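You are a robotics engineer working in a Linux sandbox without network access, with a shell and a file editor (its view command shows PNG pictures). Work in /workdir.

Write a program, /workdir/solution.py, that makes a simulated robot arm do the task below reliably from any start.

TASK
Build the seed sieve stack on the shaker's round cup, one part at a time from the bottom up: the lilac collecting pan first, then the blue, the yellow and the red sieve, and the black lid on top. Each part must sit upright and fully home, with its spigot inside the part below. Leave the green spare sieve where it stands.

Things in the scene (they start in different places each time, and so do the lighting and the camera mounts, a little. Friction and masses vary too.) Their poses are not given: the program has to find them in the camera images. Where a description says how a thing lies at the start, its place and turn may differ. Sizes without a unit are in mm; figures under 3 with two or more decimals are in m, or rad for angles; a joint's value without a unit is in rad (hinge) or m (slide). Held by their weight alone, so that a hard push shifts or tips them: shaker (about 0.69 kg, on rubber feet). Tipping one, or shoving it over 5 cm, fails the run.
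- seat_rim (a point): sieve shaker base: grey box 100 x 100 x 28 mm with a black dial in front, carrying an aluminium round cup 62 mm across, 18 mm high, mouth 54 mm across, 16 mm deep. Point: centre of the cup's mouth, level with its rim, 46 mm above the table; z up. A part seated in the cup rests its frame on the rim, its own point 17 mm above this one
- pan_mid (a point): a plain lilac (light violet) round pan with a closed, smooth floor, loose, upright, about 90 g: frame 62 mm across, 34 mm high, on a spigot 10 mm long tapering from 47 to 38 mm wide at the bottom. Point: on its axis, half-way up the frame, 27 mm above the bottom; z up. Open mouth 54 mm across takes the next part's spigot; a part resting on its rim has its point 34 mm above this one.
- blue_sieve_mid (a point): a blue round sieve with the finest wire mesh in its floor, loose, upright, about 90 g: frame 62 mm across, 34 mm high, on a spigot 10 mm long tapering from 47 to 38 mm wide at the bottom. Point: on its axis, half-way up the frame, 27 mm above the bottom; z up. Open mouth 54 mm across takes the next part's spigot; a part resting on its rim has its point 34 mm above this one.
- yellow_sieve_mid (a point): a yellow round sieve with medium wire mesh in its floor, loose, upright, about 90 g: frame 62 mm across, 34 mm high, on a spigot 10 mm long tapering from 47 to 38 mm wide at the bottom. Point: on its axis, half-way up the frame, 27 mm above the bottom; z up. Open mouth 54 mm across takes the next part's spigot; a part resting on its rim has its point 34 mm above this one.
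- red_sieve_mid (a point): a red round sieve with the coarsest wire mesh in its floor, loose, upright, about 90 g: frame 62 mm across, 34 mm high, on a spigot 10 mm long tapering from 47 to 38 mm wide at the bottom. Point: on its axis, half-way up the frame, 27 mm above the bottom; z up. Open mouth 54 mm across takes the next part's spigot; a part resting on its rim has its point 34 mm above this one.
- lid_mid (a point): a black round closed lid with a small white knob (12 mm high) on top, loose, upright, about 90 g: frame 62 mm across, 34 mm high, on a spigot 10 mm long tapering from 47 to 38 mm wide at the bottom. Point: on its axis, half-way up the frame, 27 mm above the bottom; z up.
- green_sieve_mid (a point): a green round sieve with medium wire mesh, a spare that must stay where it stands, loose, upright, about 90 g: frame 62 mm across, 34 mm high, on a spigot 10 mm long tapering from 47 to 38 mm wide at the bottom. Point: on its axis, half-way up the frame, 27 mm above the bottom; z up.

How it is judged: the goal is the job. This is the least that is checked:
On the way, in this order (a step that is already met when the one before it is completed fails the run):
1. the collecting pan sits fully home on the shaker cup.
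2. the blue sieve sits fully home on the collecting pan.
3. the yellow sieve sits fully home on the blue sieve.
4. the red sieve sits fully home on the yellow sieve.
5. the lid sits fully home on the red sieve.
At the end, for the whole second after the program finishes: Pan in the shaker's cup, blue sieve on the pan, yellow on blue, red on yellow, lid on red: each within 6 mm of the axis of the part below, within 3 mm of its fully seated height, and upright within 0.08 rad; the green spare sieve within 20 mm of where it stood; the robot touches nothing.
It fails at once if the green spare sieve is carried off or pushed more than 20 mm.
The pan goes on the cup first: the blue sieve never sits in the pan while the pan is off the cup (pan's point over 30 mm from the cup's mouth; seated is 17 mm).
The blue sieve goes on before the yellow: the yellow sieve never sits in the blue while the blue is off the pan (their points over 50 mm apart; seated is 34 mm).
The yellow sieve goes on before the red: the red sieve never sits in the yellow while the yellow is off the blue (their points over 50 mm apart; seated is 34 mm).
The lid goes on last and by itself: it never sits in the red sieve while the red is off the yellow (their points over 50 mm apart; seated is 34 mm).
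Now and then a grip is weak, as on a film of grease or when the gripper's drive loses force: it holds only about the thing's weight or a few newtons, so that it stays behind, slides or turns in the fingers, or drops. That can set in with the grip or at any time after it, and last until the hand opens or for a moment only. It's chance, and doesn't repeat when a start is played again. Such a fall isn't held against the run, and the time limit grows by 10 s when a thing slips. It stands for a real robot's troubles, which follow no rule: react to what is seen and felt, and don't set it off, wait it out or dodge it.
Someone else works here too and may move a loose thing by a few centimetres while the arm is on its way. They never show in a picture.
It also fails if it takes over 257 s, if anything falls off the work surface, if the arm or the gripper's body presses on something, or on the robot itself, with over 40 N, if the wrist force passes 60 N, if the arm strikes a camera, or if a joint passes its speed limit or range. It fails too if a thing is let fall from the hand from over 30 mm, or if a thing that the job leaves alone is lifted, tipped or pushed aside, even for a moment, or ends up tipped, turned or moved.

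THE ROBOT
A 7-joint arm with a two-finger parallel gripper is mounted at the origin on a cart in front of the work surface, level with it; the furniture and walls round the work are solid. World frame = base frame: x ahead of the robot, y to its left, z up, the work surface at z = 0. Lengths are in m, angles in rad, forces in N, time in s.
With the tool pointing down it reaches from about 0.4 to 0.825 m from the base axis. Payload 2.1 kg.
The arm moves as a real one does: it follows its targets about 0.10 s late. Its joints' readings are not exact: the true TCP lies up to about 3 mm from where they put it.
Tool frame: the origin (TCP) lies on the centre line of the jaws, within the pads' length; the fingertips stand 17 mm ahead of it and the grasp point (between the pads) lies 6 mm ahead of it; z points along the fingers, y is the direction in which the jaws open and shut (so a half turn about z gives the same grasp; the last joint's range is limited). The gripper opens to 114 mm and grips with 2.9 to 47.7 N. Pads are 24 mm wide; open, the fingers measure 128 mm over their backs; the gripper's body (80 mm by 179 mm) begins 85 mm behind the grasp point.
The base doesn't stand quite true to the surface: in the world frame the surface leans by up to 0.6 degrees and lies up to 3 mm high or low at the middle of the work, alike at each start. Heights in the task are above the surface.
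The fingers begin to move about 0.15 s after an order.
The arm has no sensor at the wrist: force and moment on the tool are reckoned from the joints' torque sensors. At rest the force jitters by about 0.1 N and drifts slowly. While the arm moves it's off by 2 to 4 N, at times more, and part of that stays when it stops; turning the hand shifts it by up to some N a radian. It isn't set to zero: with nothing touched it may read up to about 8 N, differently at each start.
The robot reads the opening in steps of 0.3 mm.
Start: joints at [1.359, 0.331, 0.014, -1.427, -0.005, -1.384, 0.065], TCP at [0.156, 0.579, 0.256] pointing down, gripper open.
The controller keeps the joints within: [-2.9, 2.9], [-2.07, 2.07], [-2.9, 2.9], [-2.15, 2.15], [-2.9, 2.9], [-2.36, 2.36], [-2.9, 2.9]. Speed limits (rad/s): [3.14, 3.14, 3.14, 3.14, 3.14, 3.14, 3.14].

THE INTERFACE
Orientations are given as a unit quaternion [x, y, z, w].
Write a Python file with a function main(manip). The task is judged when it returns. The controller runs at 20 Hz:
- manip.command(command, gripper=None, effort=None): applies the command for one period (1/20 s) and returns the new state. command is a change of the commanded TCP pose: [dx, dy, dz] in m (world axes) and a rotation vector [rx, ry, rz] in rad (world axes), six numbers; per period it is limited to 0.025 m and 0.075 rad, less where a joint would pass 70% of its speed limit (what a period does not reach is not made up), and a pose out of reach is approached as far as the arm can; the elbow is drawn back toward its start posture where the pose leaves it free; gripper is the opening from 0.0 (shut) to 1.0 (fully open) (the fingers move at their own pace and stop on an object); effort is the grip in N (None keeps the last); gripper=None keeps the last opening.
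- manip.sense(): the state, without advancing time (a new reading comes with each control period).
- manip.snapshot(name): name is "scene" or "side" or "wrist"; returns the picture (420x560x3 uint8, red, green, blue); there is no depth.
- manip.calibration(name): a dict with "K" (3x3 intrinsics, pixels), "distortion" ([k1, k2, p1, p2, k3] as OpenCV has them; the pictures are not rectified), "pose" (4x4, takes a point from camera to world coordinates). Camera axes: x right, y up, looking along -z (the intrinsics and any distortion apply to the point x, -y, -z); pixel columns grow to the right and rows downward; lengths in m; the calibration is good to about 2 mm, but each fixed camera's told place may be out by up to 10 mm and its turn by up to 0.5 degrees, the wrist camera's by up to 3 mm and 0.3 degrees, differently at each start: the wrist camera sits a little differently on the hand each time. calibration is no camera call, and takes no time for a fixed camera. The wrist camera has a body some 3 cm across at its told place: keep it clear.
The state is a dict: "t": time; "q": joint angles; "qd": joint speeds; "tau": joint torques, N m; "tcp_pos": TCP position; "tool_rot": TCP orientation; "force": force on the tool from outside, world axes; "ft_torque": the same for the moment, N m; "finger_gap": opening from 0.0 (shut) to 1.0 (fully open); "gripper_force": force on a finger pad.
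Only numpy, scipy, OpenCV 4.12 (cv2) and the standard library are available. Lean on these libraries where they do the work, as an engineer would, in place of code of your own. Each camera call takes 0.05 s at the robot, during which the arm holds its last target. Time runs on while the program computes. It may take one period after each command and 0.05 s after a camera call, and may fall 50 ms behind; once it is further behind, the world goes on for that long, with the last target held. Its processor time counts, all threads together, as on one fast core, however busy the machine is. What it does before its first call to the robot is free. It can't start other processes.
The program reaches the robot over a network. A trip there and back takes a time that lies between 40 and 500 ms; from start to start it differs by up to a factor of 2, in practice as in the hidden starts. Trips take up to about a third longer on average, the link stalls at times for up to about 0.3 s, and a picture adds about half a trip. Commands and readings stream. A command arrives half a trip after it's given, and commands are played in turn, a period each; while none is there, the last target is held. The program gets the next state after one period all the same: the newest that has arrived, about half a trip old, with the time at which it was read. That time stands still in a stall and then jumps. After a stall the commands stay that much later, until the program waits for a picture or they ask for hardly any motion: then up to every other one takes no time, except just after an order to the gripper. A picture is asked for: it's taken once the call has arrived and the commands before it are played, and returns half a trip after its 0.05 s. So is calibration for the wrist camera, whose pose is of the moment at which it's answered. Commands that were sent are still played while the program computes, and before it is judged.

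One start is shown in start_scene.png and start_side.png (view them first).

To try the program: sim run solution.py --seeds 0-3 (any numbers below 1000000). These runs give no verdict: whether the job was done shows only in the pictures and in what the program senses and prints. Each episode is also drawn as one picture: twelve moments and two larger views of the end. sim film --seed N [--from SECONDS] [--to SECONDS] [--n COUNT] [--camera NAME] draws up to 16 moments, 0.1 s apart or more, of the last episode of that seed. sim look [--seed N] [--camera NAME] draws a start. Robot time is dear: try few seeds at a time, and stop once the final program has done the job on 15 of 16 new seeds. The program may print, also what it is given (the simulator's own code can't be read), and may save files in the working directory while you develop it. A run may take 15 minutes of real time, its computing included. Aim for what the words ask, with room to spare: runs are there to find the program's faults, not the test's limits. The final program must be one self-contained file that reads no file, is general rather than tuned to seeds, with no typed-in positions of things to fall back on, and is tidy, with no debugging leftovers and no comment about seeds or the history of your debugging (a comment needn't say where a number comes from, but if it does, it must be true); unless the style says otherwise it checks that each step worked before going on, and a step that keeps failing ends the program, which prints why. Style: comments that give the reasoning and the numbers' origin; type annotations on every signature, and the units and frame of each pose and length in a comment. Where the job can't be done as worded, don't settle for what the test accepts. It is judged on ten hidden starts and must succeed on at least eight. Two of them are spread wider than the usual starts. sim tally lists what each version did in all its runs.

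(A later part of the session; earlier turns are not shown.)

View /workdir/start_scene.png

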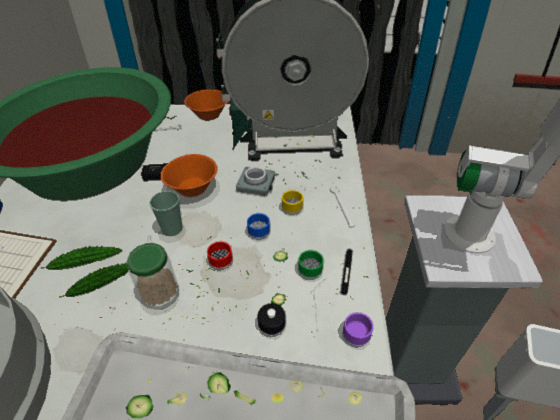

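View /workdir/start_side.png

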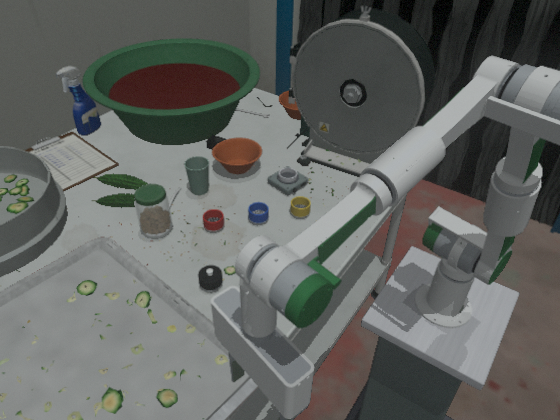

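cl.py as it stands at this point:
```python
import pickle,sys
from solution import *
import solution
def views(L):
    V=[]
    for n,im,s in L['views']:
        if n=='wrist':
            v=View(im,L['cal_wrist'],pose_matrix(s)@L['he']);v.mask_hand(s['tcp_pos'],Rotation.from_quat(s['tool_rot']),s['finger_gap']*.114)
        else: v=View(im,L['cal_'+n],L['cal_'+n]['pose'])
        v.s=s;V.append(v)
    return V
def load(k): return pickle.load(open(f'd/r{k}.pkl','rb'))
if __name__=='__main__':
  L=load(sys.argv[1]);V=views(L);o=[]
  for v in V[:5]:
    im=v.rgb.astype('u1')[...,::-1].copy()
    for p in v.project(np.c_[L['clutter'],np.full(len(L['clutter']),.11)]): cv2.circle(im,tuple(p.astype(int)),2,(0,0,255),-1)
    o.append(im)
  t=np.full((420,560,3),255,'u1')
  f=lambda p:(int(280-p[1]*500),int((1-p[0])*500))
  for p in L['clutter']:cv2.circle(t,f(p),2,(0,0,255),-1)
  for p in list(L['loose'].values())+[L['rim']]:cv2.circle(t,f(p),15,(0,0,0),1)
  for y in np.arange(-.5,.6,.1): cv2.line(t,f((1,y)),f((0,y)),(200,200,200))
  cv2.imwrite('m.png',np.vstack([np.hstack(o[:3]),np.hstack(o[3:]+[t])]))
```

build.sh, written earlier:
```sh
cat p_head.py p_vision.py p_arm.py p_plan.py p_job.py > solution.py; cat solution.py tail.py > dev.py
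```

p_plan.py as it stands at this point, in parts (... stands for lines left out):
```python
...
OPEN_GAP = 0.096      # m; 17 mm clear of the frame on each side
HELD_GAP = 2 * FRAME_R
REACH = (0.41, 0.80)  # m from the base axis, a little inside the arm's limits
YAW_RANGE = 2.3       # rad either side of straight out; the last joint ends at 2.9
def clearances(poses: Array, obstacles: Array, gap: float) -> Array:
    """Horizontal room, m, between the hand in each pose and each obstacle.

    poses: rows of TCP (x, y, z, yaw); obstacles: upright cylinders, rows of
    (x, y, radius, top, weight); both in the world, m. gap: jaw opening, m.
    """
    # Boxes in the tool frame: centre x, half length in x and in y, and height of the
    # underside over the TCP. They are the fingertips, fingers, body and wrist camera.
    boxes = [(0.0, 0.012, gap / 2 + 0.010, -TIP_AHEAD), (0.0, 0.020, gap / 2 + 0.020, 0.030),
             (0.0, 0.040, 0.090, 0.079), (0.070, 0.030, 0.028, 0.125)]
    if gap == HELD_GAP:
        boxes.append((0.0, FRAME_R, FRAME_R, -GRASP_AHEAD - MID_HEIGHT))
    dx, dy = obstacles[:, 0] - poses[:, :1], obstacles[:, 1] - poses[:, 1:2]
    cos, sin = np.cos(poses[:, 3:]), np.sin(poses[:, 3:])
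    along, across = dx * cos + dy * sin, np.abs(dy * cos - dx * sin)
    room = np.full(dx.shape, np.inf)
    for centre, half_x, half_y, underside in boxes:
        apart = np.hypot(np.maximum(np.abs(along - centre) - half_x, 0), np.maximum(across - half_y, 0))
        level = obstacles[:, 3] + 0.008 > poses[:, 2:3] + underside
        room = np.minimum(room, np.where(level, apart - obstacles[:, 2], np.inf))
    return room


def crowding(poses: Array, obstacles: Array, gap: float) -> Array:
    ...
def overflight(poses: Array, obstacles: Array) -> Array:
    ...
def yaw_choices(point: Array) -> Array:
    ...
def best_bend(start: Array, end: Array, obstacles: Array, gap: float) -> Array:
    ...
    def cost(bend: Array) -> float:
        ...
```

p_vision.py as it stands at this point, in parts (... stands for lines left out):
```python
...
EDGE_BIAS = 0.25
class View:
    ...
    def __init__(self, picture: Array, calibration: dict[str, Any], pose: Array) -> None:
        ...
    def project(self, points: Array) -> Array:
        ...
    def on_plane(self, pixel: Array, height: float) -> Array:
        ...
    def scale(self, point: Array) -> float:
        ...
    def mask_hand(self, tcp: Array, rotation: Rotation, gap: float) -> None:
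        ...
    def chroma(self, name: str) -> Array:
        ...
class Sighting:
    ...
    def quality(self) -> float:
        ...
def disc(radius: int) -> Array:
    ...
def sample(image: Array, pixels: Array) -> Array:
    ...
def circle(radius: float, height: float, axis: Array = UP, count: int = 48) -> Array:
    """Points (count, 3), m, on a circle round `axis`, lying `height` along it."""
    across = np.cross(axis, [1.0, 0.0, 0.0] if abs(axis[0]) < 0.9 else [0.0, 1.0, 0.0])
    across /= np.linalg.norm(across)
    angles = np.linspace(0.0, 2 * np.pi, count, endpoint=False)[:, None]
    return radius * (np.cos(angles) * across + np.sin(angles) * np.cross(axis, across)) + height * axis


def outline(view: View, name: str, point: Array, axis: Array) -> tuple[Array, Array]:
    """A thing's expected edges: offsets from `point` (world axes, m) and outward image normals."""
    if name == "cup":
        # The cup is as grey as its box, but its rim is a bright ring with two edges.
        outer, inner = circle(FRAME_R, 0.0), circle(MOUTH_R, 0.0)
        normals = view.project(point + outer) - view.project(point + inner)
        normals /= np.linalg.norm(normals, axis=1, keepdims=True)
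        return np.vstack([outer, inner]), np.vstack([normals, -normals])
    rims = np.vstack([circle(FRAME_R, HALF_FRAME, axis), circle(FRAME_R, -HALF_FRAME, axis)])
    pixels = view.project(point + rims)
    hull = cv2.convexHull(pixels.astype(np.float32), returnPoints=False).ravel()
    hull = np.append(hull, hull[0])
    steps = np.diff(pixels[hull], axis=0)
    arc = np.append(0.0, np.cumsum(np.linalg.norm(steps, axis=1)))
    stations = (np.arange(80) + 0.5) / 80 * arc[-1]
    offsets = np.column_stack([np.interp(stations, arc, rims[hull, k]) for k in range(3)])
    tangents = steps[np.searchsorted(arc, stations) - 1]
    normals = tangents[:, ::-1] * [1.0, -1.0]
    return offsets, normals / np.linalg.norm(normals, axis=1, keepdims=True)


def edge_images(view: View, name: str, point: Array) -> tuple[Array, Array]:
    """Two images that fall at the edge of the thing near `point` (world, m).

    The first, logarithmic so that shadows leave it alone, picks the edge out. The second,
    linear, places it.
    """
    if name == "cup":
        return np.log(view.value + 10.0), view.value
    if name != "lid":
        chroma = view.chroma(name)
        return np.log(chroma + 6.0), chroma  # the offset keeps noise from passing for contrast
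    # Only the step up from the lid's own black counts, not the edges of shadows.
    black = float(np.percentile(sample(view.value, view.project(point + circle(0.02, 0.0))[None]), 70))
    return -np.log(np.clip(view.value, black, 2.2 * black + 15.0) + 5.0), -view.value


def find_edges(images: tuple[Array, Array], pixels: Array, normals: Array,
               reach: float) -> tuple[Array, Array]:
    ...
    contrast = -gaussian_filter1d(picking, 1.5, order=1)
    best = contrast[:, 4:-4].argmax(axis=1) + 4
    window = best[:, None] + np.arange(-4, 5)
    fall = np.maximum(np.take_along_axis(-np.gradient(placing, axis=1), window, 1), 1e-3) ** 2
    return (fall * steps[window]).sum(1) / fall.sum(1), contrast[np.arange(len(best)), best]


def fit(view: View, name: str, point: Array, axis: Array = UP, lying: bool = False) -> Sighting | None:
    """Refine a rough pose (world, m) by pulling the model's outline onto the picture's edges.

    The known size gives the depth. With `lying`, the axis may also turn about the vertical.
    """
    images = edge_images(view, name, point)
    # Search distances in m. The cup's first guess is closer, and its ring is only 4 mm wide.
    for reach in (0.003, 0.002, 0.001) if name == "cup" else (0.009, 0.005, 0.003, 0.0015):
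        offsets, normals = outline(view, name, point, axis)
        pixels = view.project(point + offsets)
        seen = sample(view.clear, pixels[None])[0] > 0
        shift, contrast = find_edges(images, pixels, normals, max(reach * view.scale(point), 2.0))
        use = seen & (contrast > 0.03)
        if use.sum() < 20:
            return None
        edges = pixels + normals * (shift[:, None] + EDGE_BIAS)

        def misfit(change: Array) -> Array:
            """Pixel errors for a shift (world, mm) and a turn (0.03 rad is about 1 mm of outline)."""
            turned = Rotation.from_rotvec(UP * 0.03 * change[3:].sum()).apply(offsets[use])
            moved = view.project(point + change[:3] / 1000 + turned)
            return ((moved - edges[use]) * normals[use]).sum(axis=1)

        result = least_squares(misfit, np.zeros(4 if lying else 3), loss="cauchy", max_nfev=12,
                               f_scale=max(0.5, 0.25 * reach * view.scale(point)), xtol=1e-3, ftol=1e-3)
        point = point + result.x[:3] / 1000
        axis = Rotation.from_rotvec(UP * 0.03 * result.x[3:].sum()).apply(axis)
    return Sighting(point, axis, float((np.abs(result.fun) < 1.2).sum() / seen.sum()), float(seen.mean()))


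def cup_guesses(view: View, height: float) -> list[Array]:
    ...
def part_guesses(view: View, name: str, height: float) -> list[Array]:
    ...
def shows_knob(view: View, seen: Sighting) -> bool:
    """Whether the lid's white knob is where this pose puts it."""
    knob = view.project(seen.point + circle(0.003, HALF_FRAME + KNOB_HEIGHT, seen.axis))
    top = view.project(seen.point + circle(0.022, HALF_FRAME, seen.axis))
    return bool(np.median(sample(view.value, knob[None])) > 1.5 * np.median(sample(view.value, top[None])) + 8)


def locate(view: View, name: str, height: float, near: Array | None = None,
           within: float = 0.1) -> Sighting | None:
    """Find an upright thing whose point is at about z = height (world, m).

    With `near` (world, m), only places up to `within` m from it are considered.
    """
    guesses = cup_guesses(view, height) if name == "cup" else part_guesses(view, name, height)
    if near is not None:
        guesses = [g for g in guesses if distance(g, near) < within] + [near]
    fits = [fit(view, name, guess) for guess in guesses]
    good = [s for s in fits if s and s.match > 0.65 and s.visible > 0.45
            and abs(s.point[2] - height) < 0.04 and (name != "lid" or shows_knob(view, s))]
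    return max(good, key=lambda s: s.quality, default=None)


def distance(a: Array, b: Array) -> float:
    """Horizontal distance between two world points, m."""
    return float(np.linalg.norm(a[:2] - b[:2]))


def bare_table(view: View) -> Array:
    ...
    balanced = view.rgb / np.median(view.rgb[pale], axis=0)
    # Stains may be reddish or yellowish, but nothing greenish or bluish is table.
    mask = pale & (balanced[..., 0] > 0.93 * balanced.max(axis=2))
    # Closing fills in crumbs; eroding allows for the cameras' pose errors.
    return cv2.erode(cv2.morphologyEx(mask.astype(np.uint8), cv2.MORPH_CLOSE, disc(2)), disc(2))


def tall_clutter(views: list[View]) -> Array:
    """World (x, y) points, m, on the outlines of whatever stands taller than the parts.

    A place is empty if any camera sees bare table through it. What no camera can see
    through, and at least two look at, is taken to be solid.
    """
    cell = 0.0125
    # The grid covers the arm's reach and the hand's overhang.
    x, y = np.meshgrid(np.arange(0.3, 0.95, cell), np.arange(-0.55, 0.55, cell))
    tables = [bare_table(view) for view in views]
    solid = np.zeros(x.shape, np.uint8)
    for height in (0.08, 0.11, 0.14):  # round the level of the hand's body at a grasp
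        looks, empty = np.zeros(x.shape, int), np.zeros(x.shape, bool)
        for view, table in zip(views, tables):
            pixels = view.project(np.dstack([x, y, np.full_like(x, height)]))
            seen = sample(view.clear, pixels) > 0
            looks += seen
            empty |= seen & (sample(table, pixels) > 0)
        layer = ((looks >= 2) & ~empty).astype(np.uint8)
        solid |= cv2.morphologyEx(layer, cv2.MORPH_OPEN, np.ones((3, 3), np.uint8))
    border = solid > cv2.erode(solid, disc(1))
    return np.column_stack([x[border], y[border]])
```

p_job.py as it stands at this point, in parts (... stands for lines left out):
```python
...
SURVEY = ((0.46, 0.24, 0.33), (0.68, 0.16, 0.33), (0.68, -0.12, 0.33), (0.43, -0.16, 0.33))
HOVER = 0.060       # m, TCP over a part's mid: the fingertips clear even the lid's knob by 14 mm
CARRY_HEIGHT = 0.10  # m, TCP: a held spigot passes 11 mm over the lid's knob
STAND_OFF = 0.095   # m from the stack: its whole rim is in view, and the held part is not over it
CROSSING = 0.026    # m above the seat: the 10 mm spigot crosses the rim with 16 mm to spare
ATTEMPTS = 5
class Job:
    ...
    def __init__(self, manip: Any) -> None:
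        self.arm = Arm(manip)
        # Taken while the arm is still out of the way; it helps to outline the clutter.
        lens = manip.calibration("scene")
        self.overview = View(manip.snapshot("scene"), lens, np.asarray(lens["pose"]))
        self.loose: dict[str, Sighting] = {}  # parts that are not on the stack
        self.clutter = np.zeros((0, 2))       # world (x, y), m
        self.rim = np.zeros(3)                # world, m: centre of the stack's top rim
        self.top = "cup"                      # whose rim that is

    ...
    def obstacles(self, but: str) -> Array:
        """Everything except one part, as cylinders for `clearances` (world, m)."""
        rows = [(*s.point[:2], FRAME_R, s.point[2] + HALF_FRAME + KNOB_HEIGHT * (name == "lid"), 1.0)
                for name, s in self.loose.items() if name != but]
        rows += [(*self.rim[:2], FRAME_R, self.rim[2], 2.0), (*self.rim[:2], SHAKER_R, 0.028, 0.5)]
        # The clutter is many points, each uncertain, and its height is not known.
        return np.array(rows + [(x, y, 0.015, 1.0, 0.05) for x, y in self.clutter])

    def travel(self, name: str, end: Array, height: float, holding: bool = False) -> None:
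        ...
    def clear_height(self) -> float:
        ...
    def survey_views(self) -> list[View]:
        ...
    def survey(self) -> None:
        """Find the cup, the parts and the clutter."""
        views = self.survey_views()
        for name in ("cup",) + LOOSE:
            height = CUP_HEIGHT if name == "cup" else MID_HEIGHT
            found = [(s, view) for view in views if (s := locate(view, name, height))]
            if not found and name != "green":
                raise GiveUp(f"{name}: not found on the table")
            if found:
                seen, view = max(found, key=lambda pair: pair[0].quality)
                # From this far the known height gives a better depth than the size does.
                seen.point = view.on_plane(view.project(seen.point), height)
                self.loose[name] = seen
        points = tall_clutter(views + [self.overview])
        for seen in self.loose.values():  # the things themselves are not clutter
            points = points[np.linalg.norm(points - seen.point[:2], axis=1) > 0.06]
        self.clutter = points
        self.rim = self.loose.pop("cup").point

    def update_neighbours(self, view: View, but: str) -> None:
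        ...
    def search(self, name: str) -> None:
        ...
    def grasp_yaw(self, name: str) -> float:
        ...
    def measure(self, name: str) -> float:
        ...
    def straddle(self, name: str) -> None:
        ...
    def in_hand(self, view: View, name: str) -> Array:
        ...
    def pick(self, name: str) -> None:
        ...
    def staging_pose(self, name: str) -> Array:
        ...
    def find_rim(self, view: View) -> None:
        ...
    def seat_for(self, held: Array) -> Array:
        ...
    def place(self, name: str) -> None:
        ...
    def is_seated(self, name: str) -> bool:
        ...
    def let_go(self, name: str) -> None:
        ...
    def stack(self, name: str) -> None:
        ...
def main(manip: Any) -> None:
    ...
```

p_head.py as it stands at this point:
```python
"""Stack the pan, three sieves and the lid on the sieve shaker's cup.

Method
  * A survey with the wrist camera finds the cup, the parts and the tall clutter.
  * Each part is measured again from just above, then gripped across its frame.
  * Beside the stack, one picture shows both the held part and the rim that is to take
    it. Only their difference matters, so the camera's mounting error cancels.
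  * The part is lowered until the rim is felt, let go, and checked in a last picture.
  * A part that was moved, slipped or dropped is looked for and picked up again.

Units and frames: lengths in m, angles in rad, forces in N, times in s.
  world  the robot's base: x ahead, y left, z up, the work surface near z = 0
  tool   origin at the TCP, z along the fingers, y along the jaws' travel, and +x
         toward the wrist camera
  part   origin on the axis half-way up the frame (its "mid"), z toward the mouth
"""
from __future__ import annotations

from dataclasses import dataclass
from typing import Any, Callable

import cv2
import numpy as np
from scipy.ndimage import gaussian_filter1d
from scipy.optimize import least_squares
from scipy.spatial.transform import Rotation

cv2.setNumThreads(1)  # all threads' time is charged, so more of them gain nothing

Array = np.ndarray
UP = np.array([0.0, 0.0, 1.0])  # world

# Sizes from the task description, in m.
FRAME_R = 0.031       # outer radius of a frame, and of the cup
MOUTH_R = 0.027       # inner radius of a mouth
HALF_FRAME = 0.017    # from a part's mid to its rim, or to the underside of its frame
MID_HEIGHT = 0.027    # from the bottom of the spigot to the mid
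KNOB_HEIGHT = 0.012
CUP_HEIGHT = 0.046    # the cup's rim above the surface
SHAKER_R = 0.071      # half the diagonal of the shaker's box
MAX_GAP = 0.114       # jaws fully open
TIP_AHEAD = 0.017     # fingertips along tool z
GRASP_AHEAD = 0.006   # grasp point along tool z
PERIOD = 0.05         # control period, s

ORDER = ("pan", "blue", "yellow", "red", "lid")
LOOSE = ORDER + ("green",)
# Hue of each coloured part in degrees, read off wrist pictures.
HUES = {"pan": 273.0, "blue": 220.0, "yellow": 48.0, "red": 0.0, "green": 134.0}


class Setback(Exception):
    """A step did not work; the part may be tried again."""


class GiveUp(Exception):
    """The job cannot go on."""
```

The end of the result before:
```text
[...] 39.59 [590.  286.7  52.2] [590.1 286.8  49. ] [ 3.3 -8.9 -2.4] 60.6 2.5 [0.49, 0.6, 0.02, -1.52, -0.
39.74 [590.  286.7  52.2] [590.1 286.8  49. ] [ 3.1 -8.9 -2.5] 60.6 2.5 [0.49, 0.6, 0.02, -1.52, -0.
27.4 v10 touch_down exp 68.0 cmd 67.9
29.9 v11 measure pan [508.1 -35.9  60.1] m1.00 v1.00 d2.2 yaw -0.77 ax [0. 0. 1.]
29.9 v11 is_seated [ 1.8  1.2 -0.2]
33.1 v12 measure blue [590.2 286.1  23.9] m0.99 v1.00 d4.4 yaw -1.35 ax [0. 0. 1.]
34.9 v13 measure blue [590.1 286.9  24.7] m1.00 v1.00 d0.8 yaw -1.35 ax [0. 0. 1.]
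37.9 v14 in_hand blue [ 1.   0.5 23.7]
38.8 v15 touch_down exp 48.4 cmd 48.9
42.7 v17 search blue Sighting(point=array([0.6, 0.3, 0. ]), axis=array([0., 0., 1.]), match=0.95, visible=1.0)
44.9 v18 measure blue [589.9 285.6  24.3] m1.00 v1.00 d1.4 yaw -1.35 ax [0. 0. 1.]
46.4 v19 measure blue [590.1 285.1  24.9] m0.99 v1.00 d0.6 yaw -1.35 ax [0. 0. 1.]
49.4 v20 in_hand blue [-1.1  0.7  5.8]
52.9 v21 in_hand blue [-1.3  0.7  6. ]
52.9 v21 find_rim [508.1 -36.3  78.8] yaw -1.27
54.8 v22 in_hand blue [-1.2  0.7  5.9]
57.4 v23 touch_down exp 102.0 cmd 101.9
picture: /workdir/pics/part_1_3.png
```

```bash
cd /workdir; cat > ed.py <<'E'
def sub(f,a,b):
    s=open(f).read(); assert a in s,(f,a); open(f,'w').write(s.replace(a,b))
def between(f,a,b,new):
    s=open(f).read(); i=s.index(a); j=s.index(b,i) if b else len(s); open(f,'w').write(s[:i]+new+s[j:])
E
python3 - <<'E'
from ed import *
sub('p_plan.py','''        apart = np.hypot(np.maximum(np.abs(along - centre) - half_x, 0), np.maximum(across - half_y, 0))
''','''        out_x, out_y = np.abs(along - centre) - half_x, across - half_y
        apart = np.hypot(np.maximum(out_x, 0), np.maximum(out_y, 0)) + np.minimum(np.maximum(out_x, out_y), 0)
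''')
sub('p_plan.py','''fingers, body and wrist camera.''','''fingers, body and wrist camera,
    # the last with 15 mm to spare because it must never be struck.''')
sub('p_plan.py','(0.070, 0.030, 0.028, 0.125)','(0.076, 0.036, 0.040, 0.125)')
sub('p_vision.py','''    # The grid covers the arm's reach and the hand's overhang.
    x, y = np.meshgrid(np.arange(0.3, 0.95, cell)''','''    # The grid covers the arm's reach and the hand's overhang. Nearer the base, lines of
    # sight pass the table's edge and prove nothing.
    x, y = np.meshgrid(np.arange(0.34, 0.95, cell)''')
sub('p_job.py','''        for seen in self.loose.values():  # the things themselves are not clutter
            points = points[np.linalg.norm(points - seen.point[:2], axis=1) > 0.06]''','''        for name, seen in self.loose.items():  # the things themselves are not clutter
            size = SHAKER_R if name == "cup" else FRAME_R
            points = points[np.linalg.norm(points - seen.point[:2], axis=1) > size + 0.015]''')
E
sh build.sh; cat > t2.py <<'E'
from cl import *
import types
np.set_printoptions(precision=2,suppress=True,linewidth=200)
for k in sys.argv[1:]:
  L=load(k);V=views(L)
  j=Job.__new__(Job);j.overview=V[0];j.loose={};j.survey_views=lambda:V[1:5];j.survey()
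  print(k,j.rim,len(j.clutter))
  j.arm=types.SimpleNamespace(yaw=0,pos=np.array([.4,-.1,.3]))
  for n in ORDER:
    y=j.grasp_yaw(n);p=j.loose[n].point;j.arm.yaw=y;j.arm.pos=p
    O=j.obstacles(n)
    c=clearances(np.array([[*p[:2],.033,y]]),O,OPEN_GAP).min()
    s=j.staging_pose(n);j.arm.yaw=s[3]
    o=O[np.linalg.norm(O[:,:2]-j.rim[:2],axis=1)>1e-6]
    c2=clearances(np.array([[*j.rim[:2],j.rim[2]+.023,s[3]],s]),o,OPEN_GAP).min(1)
    print(' ',n,p[:2],'yaw %.2f clr %.0f'%(y,c*1e3),s,c2*1e3)
    j.loose.pop(n);j.rim=j.rim+[0,0,.034]
E
python3 t2.py 70711 76684 74671 84379
cat > hook_drop.py <<'E'
def _main(manip):
    j=Job(manip);j.survey();a=j.arm;a.set_jaws(OPEN_GAP)
    for name,h,v in (('pan',.10,.2),('blue',.15,0),('yellow',.19,0),('red',.10,.25),('lid',.23,0),('red',.23,0),('pan',.15,.1),('lid',.10,.2)):
        try:
            j.pick(name)
            ob=j.obstacles(name)
            C=np.array([[x,y,h,0] for x in np.arange(.46,.66,.02) for y in np.arange(-.2,.3,.02)])
            d=(np.hypot(ob[:,0]-C[:,:1],ob[:,1]-C[:,1:2])-ob[:,2]).min(1);c=C[d.argmax()]
            j.travel(name,c+[0,-.06*(v>0),0,0],h,True)
            a.hold(.3)
            for i in range(10):
                if i==2: a.state=a.manip.command([0,0,0,0,0,0],gripper=.6)
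                a.step(a.pos+[0,v*.05*min(1,(i+1)/2,(10-i)/2),0],a.rot)
            a.hold(1.5);a.set_jaws(OPEN_GAP)
            a.move(np.array([a.pos[0]-.03,a.pos[1],.2]),.2);vw=a.look()
            s=locate(vw,name,.027);print(name,h,v,'view',len(_L['views'])-1,s and ((s.point-c[:3])*1e3,s.point[2],s.match))
            if s:j.loose[name]=s
            else:j.loose[name].point=np.array([c[0],c[1],.027])
        except Setback as e: print(name,e);a.set_jaws(OPEN_GAP);a.to_height(.2,.2)
E
mk(){ python3 -c "
import sys;open('dev2.py','w').write(open('dev.py').read().replace('#HOOK',open('$1').read()))"; }; mk hook_drop.py; sim run dev2.py --seeds 5
```

```text
70711 [ 0.4  -0.27  0.05] 151
  pan [0.47 0.31] yaw 0.18 clr 44 [ 0.31 -0.3   0.1   1.71] [11.29  4.76]
  blue [0.68 0.21] yaw 2.60 clr -11 [ 0.31 -0.3   0.13  1.71] [11.29  4.76]
  yellow [ 0.51 -0.05] yaw 1.10 clr 67 [ 0.31 -0.3   0.16  1.71] [11.29  4.76]
  red [0.57 0.04] yaw 1.17 clr 48 [ 0.31 -0.3   0.2   1.71] [11.29  4.76]
  lid [0.57 0.28] yaw 1.25 clr 86 [ 0.31 -0.3   0.23  1.71] [11.29  4.76]
76684 [ 0.69 -0.03  0.05] 164
  pan [ 0.5  -0.07] yaw -0.04 clr 51 [ 0.63 -0.11  0.1   2.25] [-2.75 16.92]
  blue [0.69 0.2 ] yaw 2.58 clr -23 [ 0.63 -0.11  0.13  2.25] [-2.75 16.92]
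  yellow [0.59 0.27] yaw 0.82 clr 16 [ 0.63 -0.11  0.16  2.25] [-2.75 16.92]
  red [0.46 0.16] yaw -1.06 clr 11 [ 0.63 -0.11  0.2   2.25] [-2.75 16.92]
  lid [0.39 0.29] yaw 2.64 clr -5 [ 0.63 -0.11  0.23  2.25] [-2.75 16.92]
74671 [ 0.51 -0.04  0.05] 213
  pan [0.47 0.28] yaw -1.76 clr -17 [ 0.5   0.06  0.1  -1.47] [ 80.6 132.2]
  blue [0.59 0.29] yaw -1.15 clr -2 [ 0.51  0.06  0.13 -1.27] [116.84 113.72]
  yellow [0.37 0.27] yaw -0.28 clr 14 [ 0.43  0.02  0.16 -0.27] [ 98.55 174.92]
  red [0.67 0.01] yaw -2.28 clr -31 [ 0.59  0.01  0.2  -2.27] [114.43  39.31]
  lid [0.69 0.12] yaw -1.73 clr -2 [ 0.57  0.04  0.23 -1.87] [118.92  60.97]
84379 [ 0.61 -0.04  0.05] 168
  pan [0.44 0.18] yaw 0.98 clr 26 [ 0.52 -0.04  0.1  -0.66] [17.24 50.98]
  blue [0.47 0.02] yaw -0.46 clr 53 [ 0.52 -0.01  0.13 -0.66] [17.24 79.6 ]
  yellow [0.65 0.16] yaw -1.35 clr 18 [ 0.54  0.02  0.16 -0.66] [17.24 74.83]
  red [0.61 0.31] yaw -0.33 clr 37 [ 0.54  0.02  0.2  -0.66] [17.24 74.83]
  lid [0.44 0.27] yaw -0.25 clr 172 [ 0.54  0.02  0.23 -0.66] [17.24 74.83]
seed 5: ran (129.54 s, 2.05 s of it while the program computed)
  peaks (forces smoothed over 0.04 s; joint_speed as a share of its limit): {'wrist_N': 4.05, 'joint_speed': 0.56}
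  printed:
    pan 0.1 0.2 view 8 (array([ -7. , -16.7, -75.9]), np.float64(0.024086356678405255), 1.0)
    blue 0.15 0 view 12 None
    yellow 0.19 0 view 16 (array([   5.8,  -10.2, -166.2]), np.float64(0.02378819428375059), 1.0)
    red 0.1 0.25 view 20 None
    lid 0.23 0 view 24 None
    red not seen where it was
    pan 0.15 0.1 view 29 None
    lid not seen where it was
    saved 74671
seed 5 drawn, picture: /workdir/pics/film_8_5.png
1 run
```

```bash
cd /workdir; cp d/r74671.pkl d/rdrop.pkl; python3 - <<'E'
from cl import *
L=load('drop');V=views(L)
cv2.imwrite('m2.png',np.vstack([np.hstack([V[k].rgb.astype('u1')[...,::-1] for k in r]) for r in((12,20,24),(25,29,30))]))
E
python3 cl.py drop
```

View /workdir/m2.png

View /workdir/m.png

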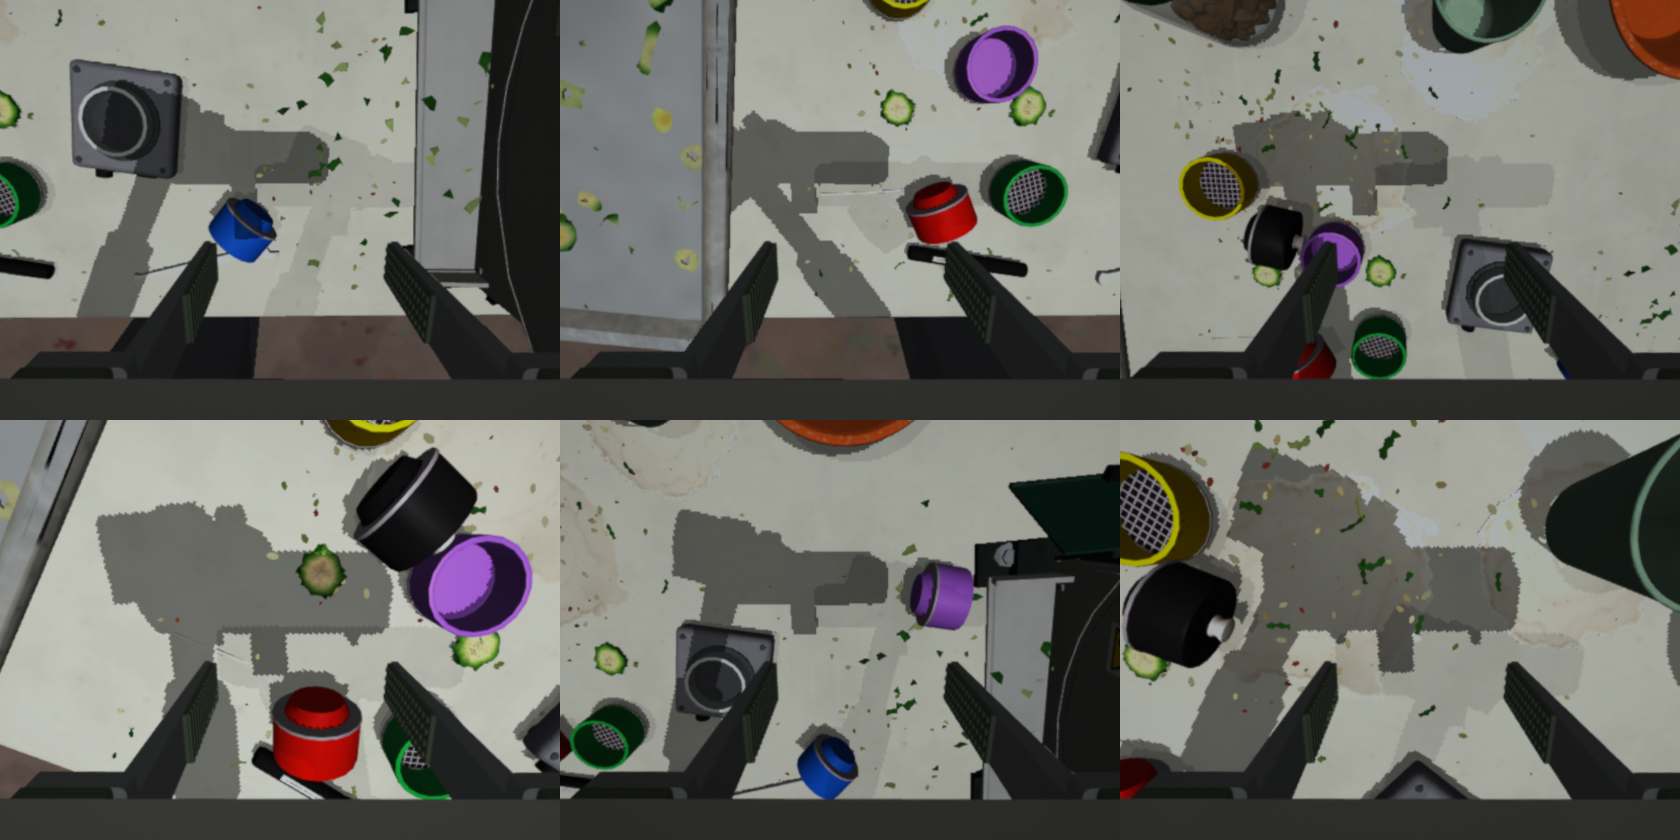

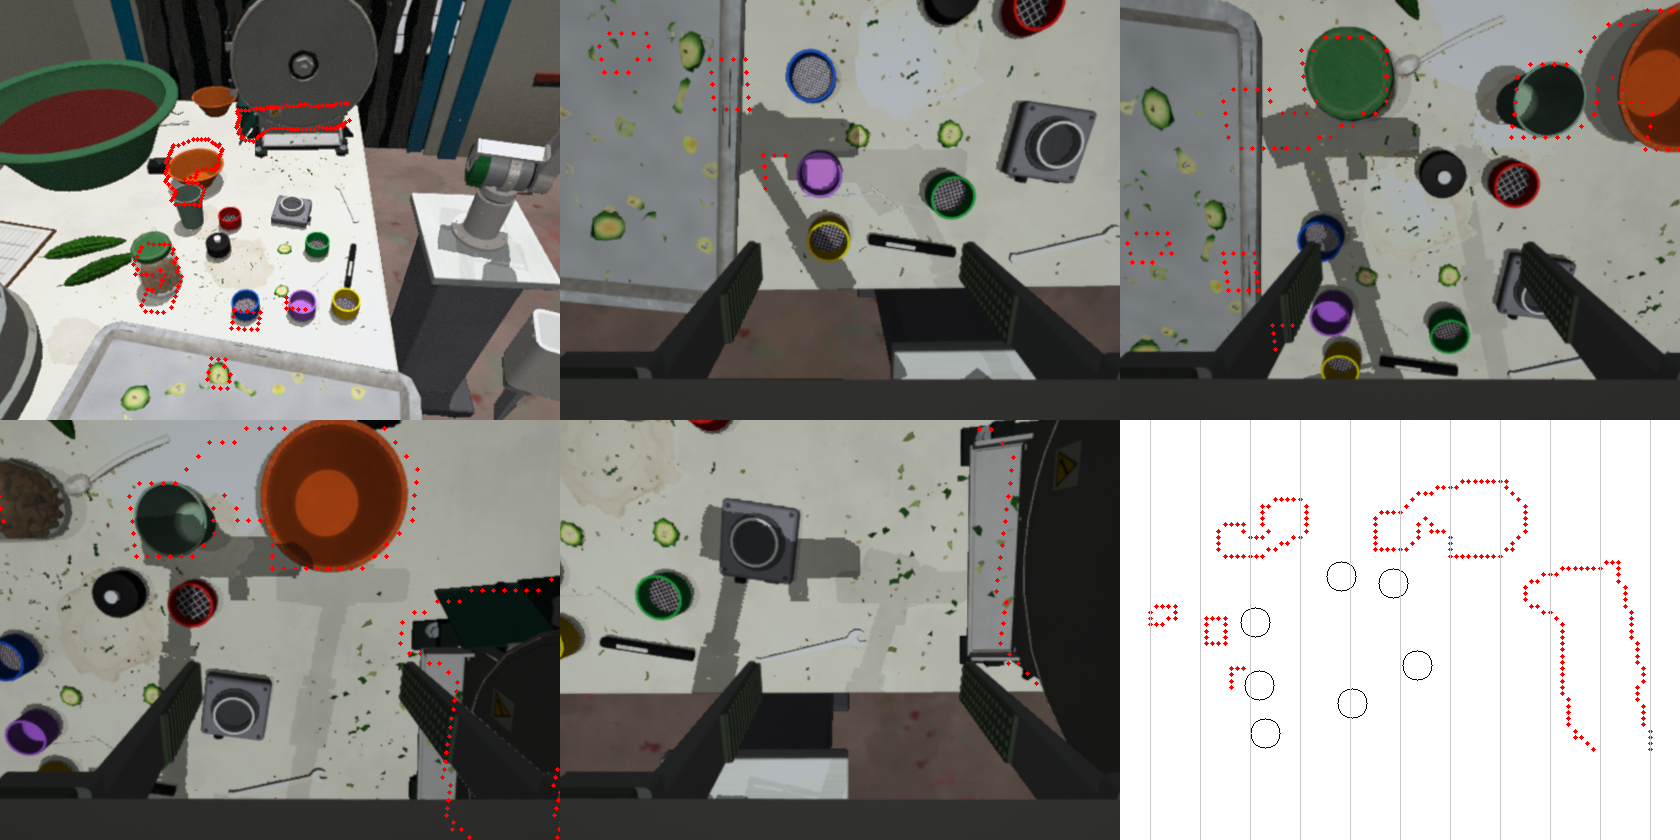

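```bash
cd /workdir; python3 - <<'E'
from ed import *
between('p_vision.py','def tall_clutter',None,'''def tall_clutter(views: list[View]) -> Array:
    """Rows of (x, y, top), world, m, on the outlines of whatever stands taller than the parts.

    A place is empty if any camera sees bare table through it. What no camera can see
    through, and at least two look at, is taken to be solid.
    """
    cell = 0.0125
    # The grid covers the arm's reach and the hand's overhang. Nearer the base, lines of
    # sight pass the table's edge and prove nothing.
    x, y = np.meshgrid(np.arange(0.34, 0.95, cell), np.arange(-0.55, 0.55, cell))
    tables = [bare_table(view) for view in views]

    def solid_at(height: float, least_looks: int) -> Array:
        """The grid's mask of what may be solid at z = height, m."""
        looks, empty = np.zeros(x.shape, int), np.zeros(x.shape, bool)
        for view, table in zip(views, tables):
            pixels = view.project(np.dstack([x, y, np.full_like(x, height)]))
            seen = sample(view.clear, pixels) > 0
            looks += seen
            empty |= seen & (sample(table, pixels) > 0)
        return ((looks >= least_looks) & ~empty).astype(np.uint8)

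    # Real things fill several levels at one place; chance alignments with shadows do not.
    levels = sum(solid_at(height, 2) for height in (0.065, 0.09, 0.115, 0.14))
    solid = cv2.morphologyEx((levels >= 3).astype(np.uint8), cv2.MORPH_OPEN, np.ones((3, 3), np.uint8))
    # Two classes will do: things that the wrist camera can pass over at a grasp, and the rest.
    high = solid & solid_at(0.18, 0) & solid_at(0.22, 0)
    share = cv2.blur(high.astype(float), (9, 9)) / (cv2.blur(solid.astype(float), (9, 9)) + 1e-6)
    border = solid > cv2.erode(solid, disc(1))
    return np.column_stack([x[border], y[border], np.where(share > 0.6, 1.0, 0.16)[border]])


''')
between('p_vision.py','def outline','def edge_images','''def drum_outline(view: View, point: Array, rims: Array, spacing: float) -> tuple[Array, Array, Array]:
    """Points `spacing` m apart round the silhouette of two circles (offsets from `point`, world, m).

    Returns their offsets, their outward normals in the image, and the silhouette in pixels.
    """
    pixels = view.project(point + rims).astype(np.float32)
    hull = cv2.convexHull(pixels, returnPoints=False).ravel()
    hull = np.append(hull, hull[0])
    steps = np.diff(pixels[hull], axis=0)
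    arc = np.append(0.0, np.cumsum(np.linalg.norm(steps, axis=1)))
    stations = np.arange(0.1, arc[-1], spacing * view.scale(point))
    offsets = np.column_stack([np.interp(stations, arc, rims[hull, k]) for k in range(3)])
    normals = steps[np.searchsorted(arc, stations) - 1][:, ::-1] * [1.0, -1.0]
    return offsets, normals / np.linalg.norm(normals, axis=1, keepdims=True), pixels[hull]


def outline(view: View, name: str, point: Array, axis: Array) -> tuple[Array, Array]:
    """A thing's expected edges: offsets from `point` (world axes, m) and outward image normals."""
    if name == "cup":
        # The cup is as grey as its box, but its rim is a bright ring with two edges.
        outer, inner = circle(FRAME_R, 0.0), circle(MOUTH_R, 0.0)
        normals = view.project(point + outer) - view.project(point + inner)
        normals /= np.linalg.norm(normals, axis=1, keepdims=True)
        return np.vstack([outer, inner]), np.vstack([normals, -normals])
    foot = GASKET - HALF_FRAME
    frame = np.vstack([circle(FRAME_R, HALF_FRAME, axis), circle(FRAME_R, foot, axis)])
    offsets, normals, silhouette = drum_outline(view, point, frame, 0.0026)
    if not is_lying(axis):
        return offsets, normals
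    if (view.origin - point) @ axis < foot:
        # The grey underside is in view, so the colour ends at the near half of that circle.
        far = offsets @ axis < foot + 1e-5
        offsets[far] = 2 * foot * axis - offsets[far]
        normals[far] = normals[far][::-1] if False else normals[far]
    # The spigot tells the part's two ends apart.
    spigot = np.vstack([circle(0.0235, -HALF_FRAME, axis), circle(0.019, -MID_HEIGHT, axis)])
    extra, extra_normals, _ = drum_outline(view, point, spigot, 0.0018)
    beyond = np.array([cv2.pointPolygonTest(silhouette, tuple(p), True) < -3.0
                       for p in view.project(point + extra)])
    return np.vstack([offsets, extra[beyond]]), np.vstack([normals, extra_normals[beyond]])


def is_lying(axis: Array) -> bool:
    """Whether a part with this axis (world unit vector) is on its side."""
    return bool(axis[2] < 0.5)


''')
# a circle's opposite point has the same tangent: the normal's line is unchanged, it flips to stay outward of the wall
sub('p_vision.py',"        normals[far] = normals[far][::-1] if False else normals[far]\n","")
sub('p_head.py','KNOB_HEIGHT = 0.012\n','KNOB_HEIGHT = 0.012\n')
sub('p_head.py','ORDER = (','GASKET = 0.002        # m; the grey band at the foot of each frame, as seen in wrist pictures\n\nORDER = (')
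sub('p_vision.py','axis: Array = UP, lying: bool = False)','axis: Array = UP)')
sub('p_vision.py','With `lying`, the axis may also turn about the vertical.','A part on its side may also turn about the vertical.')
sub('p_vision.py','4 if lying else 3','4 if is_lying(axis) else 3')
between('p_vision.py','def locate','def distance','''def best_sighting(fits: list[Sighting | None], height: float) -> Sighting | None:
    """The best of the fits that are credible for a thing at about z = height (world, m)."""
    good = [s for s in fits if s and s.match > 0.65 and s.visible > 0.45 and abs(s.point[2] - height) < 0.04]
    return max(good, key=lambda s: s.quality, default=None)


def locate(view: View, name: str, height: float, near: Array | None = None,
           within: float = 0.1) -> Sighting | None:
    """Find an upright thing whose point is at about z = height (world, m).

    With `near` (world, m), only places up to `within` m from it are considered.
    """
    guesses = cup_guesses(view, height) if name == "cup" else part_guesses(view, name, height)
    if near is not None:
        guesses = [g for g in guesses if distance(g, near) < within] + [near]
    fits = [fit(view, name, guess) for guess in guesses]
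    return best_sighting([s for s in fits if s and (name != "lid" or shows_knob(view, s))], height)


def locate_lying(view: View, name: str, near: Array | None = None) -> Sighting | None:
    """Find a part that lies on its side on the table, within 0.1 m of `near` (world, m) if given."""
    guesses = [g for g in part_guesses(view, name, FRAME_R) if near is None or distance(g, near) < 0.1]
    return best_sighting([fit(view, name, guess, axis) for guess in guesses
                          for axis in circle(1.0, 0.0, count=12)], FRAME_R)


''')
sub('p_job.py','points[np.linalg.norm(points - seen.point[:2], axis=1)','points[np.linalg.norm(points[:, :2] - seen.point[:2], axis=1)')
sub('p_job.py','''        # The clutter is many points, each uncertain, and its height is not known.
        return np.array(rows + [(x, y, 0.015, 1.0, 0.05) for x, y in self.clutter])''','''        # The clutter is many points, each good to about a grid cell.
        return np.array(rows + [(x, y, 0.012, top, 0.05) for x, y, top in self.clutter])''')
sub('p_job.py','np.zeros((0, 2))       # world (x, y), m','np.zeros((0, 3))       # world (x, y, top), m')
sub('p_plan.py','(0.076, 0.036, 0.040, 0.125)','(0.076, 0.036, 0.040, 0.140)')
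E
sh build.sh; cat > t3.py <<'E'
from cl import *
import time
np.set_printoptions(precision=2,suppress=True,linewidth=200)
o=[]
for k in ('70711','76684','drop','84379'):
    L=load(k);V=views(L);C=tall_clutter(V[:5])
    t=np.full((420,560,3),255,'u1');f=lambda p:(int(280-p[1]*500),int((1-p[0])*500))
    for y in np.arange(-.5,.6,.1): cv2.line(t,f((1,y)),f((0,y)),(200,200,200))
    for p in C:cv2.circle(t,f(p),2,(0,0,255) if p[2]>.5 else (255,0,0),-1)
    for p in list(L['loose'].values())+[L['rim']]:cv2.circle(t,f(p),15,(0,0,0),1)
    o.append(t)
cv2.imwrite('m.png',np.vstack([np.hstack(o[:2]),np.hstack(o[2:])]))
L=load('drop');V=views(L);o=[]
for k in (12,20,24,25,29,30):
    v=V[k];im=cv2.resize(v.rgb.astype('u1')[...,::-1],None,fx=2,fy=2)
    for n in ORDER:
        t=time.process_time();s=locate_lying(v,n);t=time.process_time()-t;u=locate(v,n,.027)
        if s or u: print(k,n,s and (s.point*1e3,s.axis,round(s.match,2),round(s.visible,2)),'%.2f'%t,'| up',u and round(u.match,2))
        if s:
            P,N=outline(v,n,s.point,s.axis)
            for p,q in zip(v.project(s.point+P)*2+.5,N): cv2.line(im,tuple(p.astype(int)),tuple((p+5*q).astype(int)),(0,255,255))
    o.append(cv2.resize(im,None,fx=.6,fy=.6,interpolation=cv2.INTER_AREA))
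cv2.imwrite('m2.png',np.vstack([np.hstack(o[:3]),np.hstack(o[3:])]))
E
python3 t3.py
```

View /workdir/m2.png

View /workdir/m.png

```text
12 blue (array([ 396.69, -148.25,   22.95]), array([-0.78,  0.63,  0.  ]), 0.97, 0.96) 0.18 | up None
12 lid (array([438.96,  87.36,  24.93]), array([ 0.42, -0.91,  0.  ]), 0.78, 0.53) 1.20 | up None
20 pan None 0.19 | up 0.99
20 red (array([415.26, 181.37,  27.83]), array([-0.9 , -0.43,  0.  ]), 0.98, 0.93) 0.20 | up None
24 pan None 0.20 | up 0.98
24 yellow None 0.19 | up 1.0
24 lid (array([570.57, 200.24,  28.75]), array([-0.23, -0.97,  0.  ]), 0.93, 1.0) 0.75 | up None
25 pan None 0.20 | up 0.87
25 red (array([414.25, 182.44,  29.02]), array([-0.9 , -0.43,  0.  ]), 0.79, 1.0) 0.23 | up None
25 lid (array([573.18, 198.59,  28.94]), array([-0.22, -0.98,  0.  ]), 0.84, 1.0) 0.36 | up None
29 pan (array([ 593.03, -265.49,   25.72]), array([-0.16, -0.99,  0.  ]), 0.97, 1.0) 0.18 | up None
29 blue (array([ 394.5 , -148.04,   23.65]), array([-0.78,  0.62,  0.  ]), 0.95, 0.92) 0.20 | up None
30 yellow None 0.22 | up 0.93
30 lid (array([580.5 , 204.07,  29.33]), array([ 0.19, -0.98,  0.  ]), 0.86, 0.96) 0.77 | up None
```

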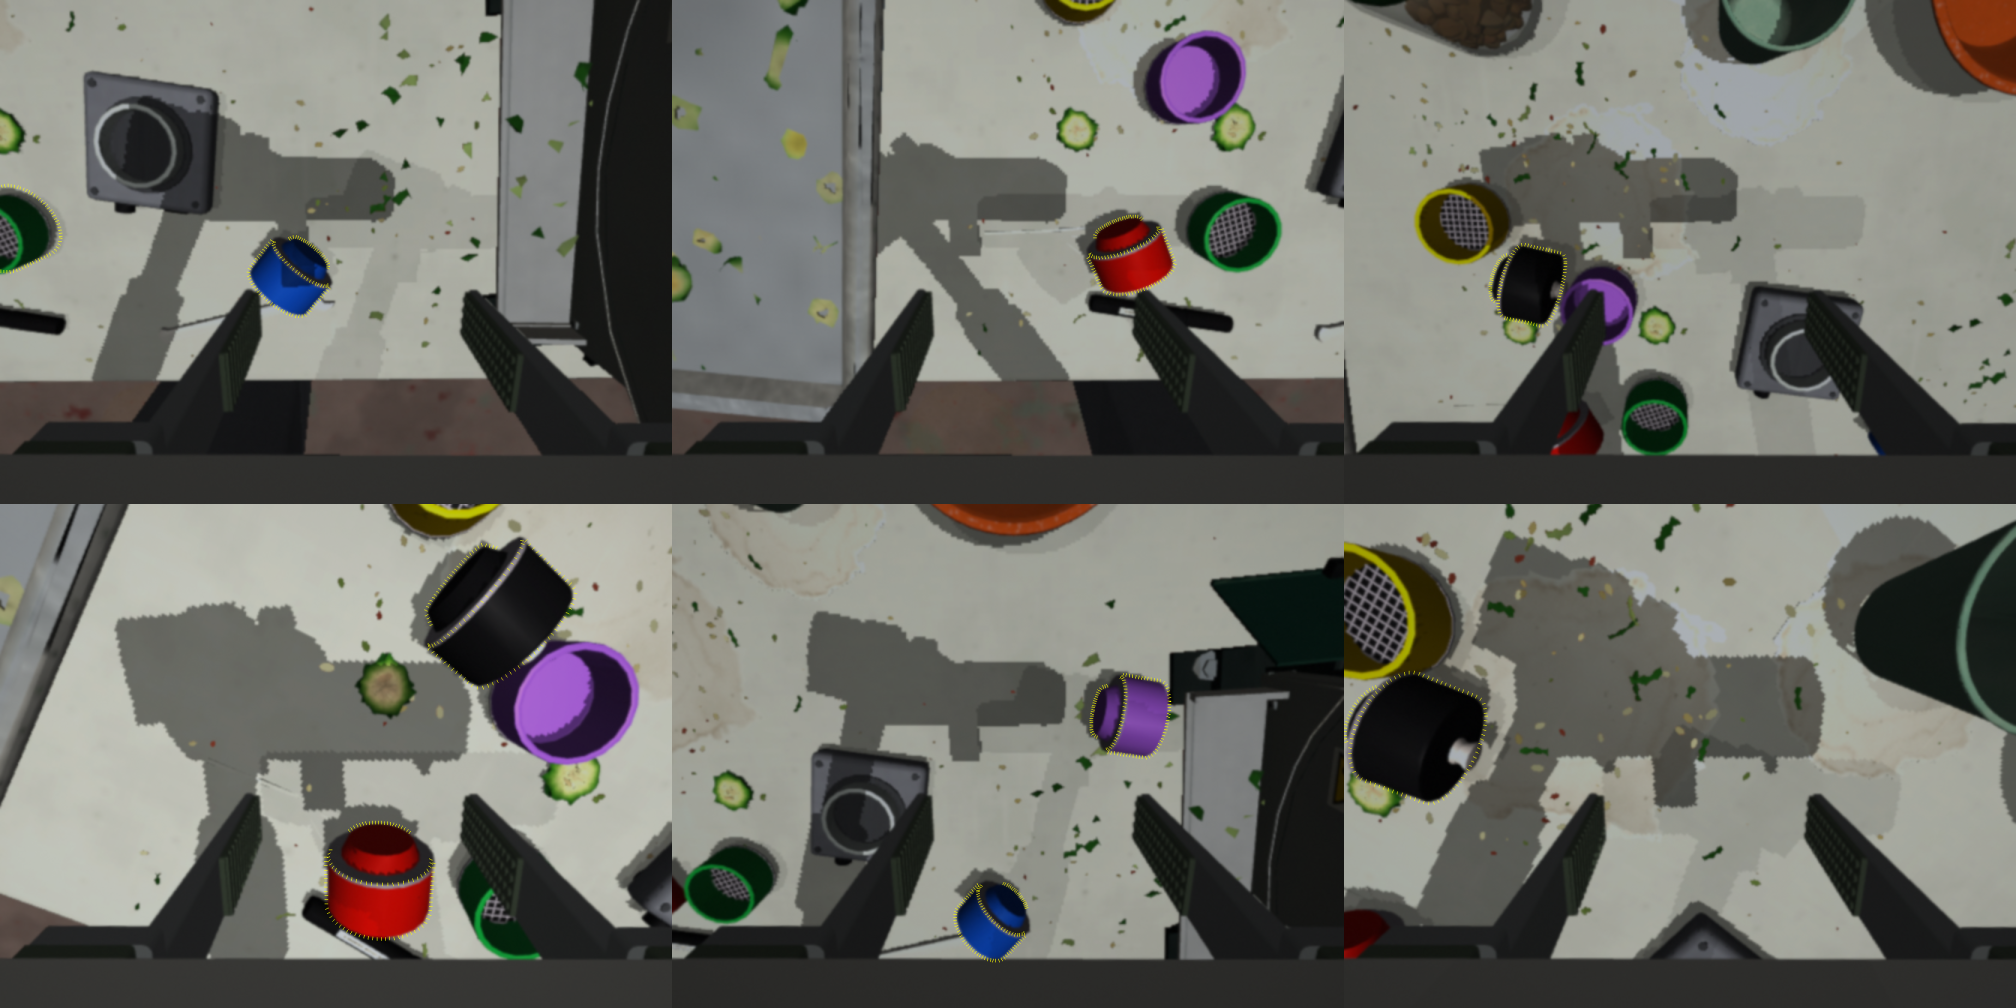

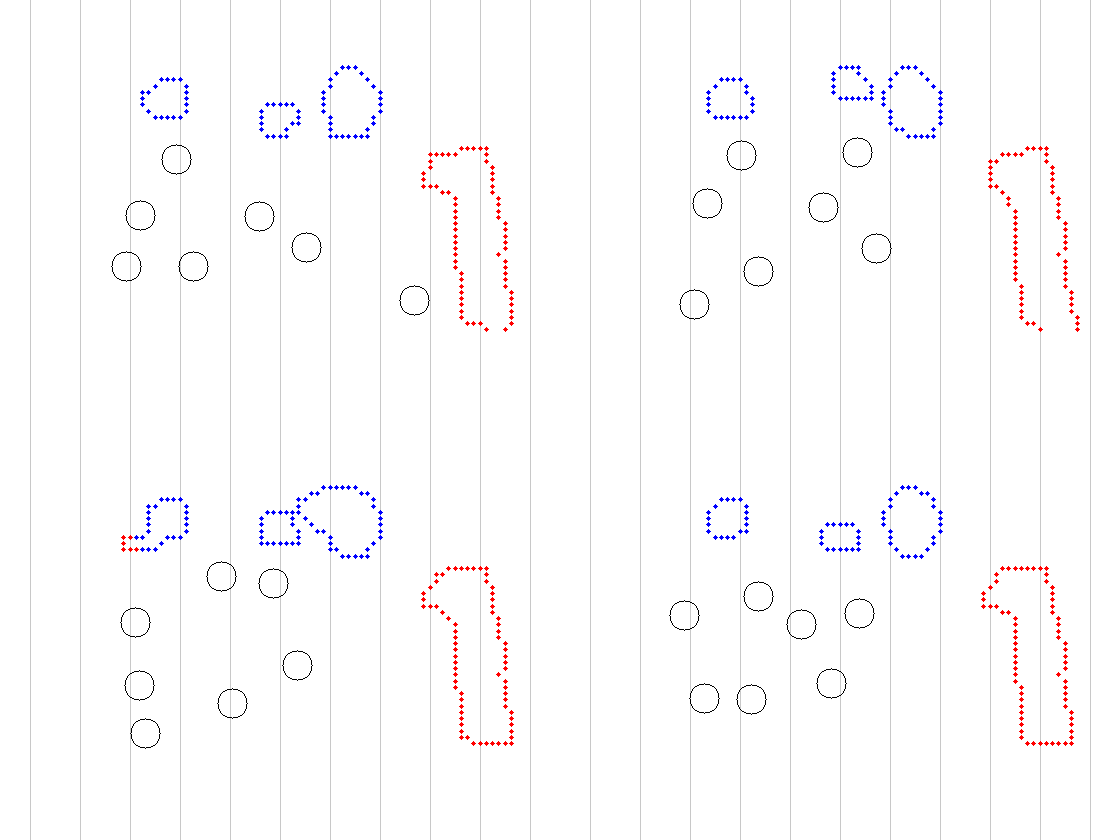

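```bash
cd /workdir; cat > t4.py <<'E'
from cl import *
import re
np.set_printoptions(precision=1,suppress=True,linewidth=200)
for k in sys.argv[1:]:
    L=load(k);V=views(L);ev=L['ev']
    last=None
    for e in ev:
        w=e.split();i=int(w[1][1:])
        if w[2]=='in_hand': last=i;name=w[3]
        if w[2]=='find_rim': 
            rim=np.array(re.search(r'\[(.*?)\]',e).group(1).split(),float)/1e3
            top=(('cup',)+ORDER)[ORDER.index(name)];b=0 if top=='cup' else .017
            rim=locate(V[i],top,rim[2]-b,rim-UP*b).point+UP*b
        if w[2]=='touch_down' and V[last].s['tcp_pos'][2]>.06:
            o=[]
            for j in range(last,i+1):
                s=V[j].s;p=s['tcp_pos']-UP*.006;r=locate(V[j],name,p[2],p,.03)
                o.append(f"{(r.point-rim-UP*.017)*1e3} F{s['force'][2]:.1f} m{r.match:.2f}")
            r=locate(V[i+1],name,rim[2]+.017,rim+UP*.017)
            print(name,' | '.join(o),'-> after',(r.point-rim-UP*.017)*1e3)
E
python3 t4.py 70711 76684 84379
```

```text
pan [ 0.   0.6 27. ] F-1.5 m1.00 | [-0.2  0.7  1.3] F-0.3 m1.00 -> after [-0.7  0.6 -0.4]
blue [-1.   0.6 25.6] F-0.0 m1.00 | [-1.   0.2 -0.3] F1.0 m1.00 -> after [-1.2  0.  -0.9]
yellow [ 0.5 -0.7 25.1] F-0.9 m1.00 | [-0.6 -0.6  0.7] F4.8 m1.00 | [-0.9 -0.5  1.7] F-2.5 m1.00 -> after [-0.7 -0.5 -0.1]
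red [ 1.3 -0.7 25.6] F-1.5 m1.00 | [-0.4 -1.   0.4] F8.5 m1.00 | [-0.6 -0.5  1.1] F1.6 m1.00 -> after [-0.9 -0.6 -0.4]
lid [ 1.1 -0.4 26.7] F-0.9 m0.94 | [-0.5 -0.6 -0. ] F-0.4 m0.98 -> after [-0.1 -1.1 -2. ]
pan [-0.6  0.2 27. ] F-1.5 m1.00 | [-1.1  0.5  0.5] F-1.8 m1.00 -> after [-0.7  0.1 -0.9]
blue [ 0.3  0.7 25. ] F-1.3 m1.00 | [0.2 0.6 0.5] F3.9 m1.00 | [0.2 0.6 0.5] F6.1 m1.00 | [0.2 0.6 0.6] F5.7 m1.00 | [-0.7  0.6  3.7] F-0.5 m1.00 -> after [ 0.1  0.3 -0.2]
yellow [ 0.5  0.8 25.2] F-2.6 m1.00 | [0.3 0.5 0.3] F3.7 m1.00 | [0.3 0.5 0.3] F4.0 m1.00 | [0.2 0.5 2.8] F-3.4 m1.00 -> after [ 0.4  0.2 -0.6]
red [ 0.4  0.8 25.6] F-1.9 m1.00 | [0.2 0.5 0.1] F1.2 m1.00 -> after [ 0.4  0.4 -1. ]
lid [ 0.9  0.9 25. ] F-1.2 m0.98 | [ 0.1  0.7 -0.4] F0.5 m0.96 -> after [ 0.   0.7 -1.9]
pan [ 0.9  0.1 26.6] F-2.1 m1.00 | [0.1 0.4 0.9] F0.6 m1.00 -> after [ 0.2  0.3 -0.8]
blue [ 0.6  0.5 25.8] F-2.2 m1.00 | [ 0.1 -0.6  0.7] F-1.1 m1.00 -> after [ 0.1 -0.6 -0.7]
yellow [ 1.1  0.7 26. ] F0.9 m1.00 | [-0.1 -0.9  0.7] F0.5 m1.00 -> after [ 0.1 -0.9 -0.8]
red [ 1.   0.6 26.3] F-1.3 m1.00 | [ 0.3 -0.7  0.9] F1.7 m1.00 -> after [ 0.6 -0.7 -1.2]
lid [ 1.3  0.7 26.1] F-2.1 m1.00 | [ 0.1 -0.8  0.7] F1.0 m1.00 -> after [ 0.5 -0.9 -2.8]
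```

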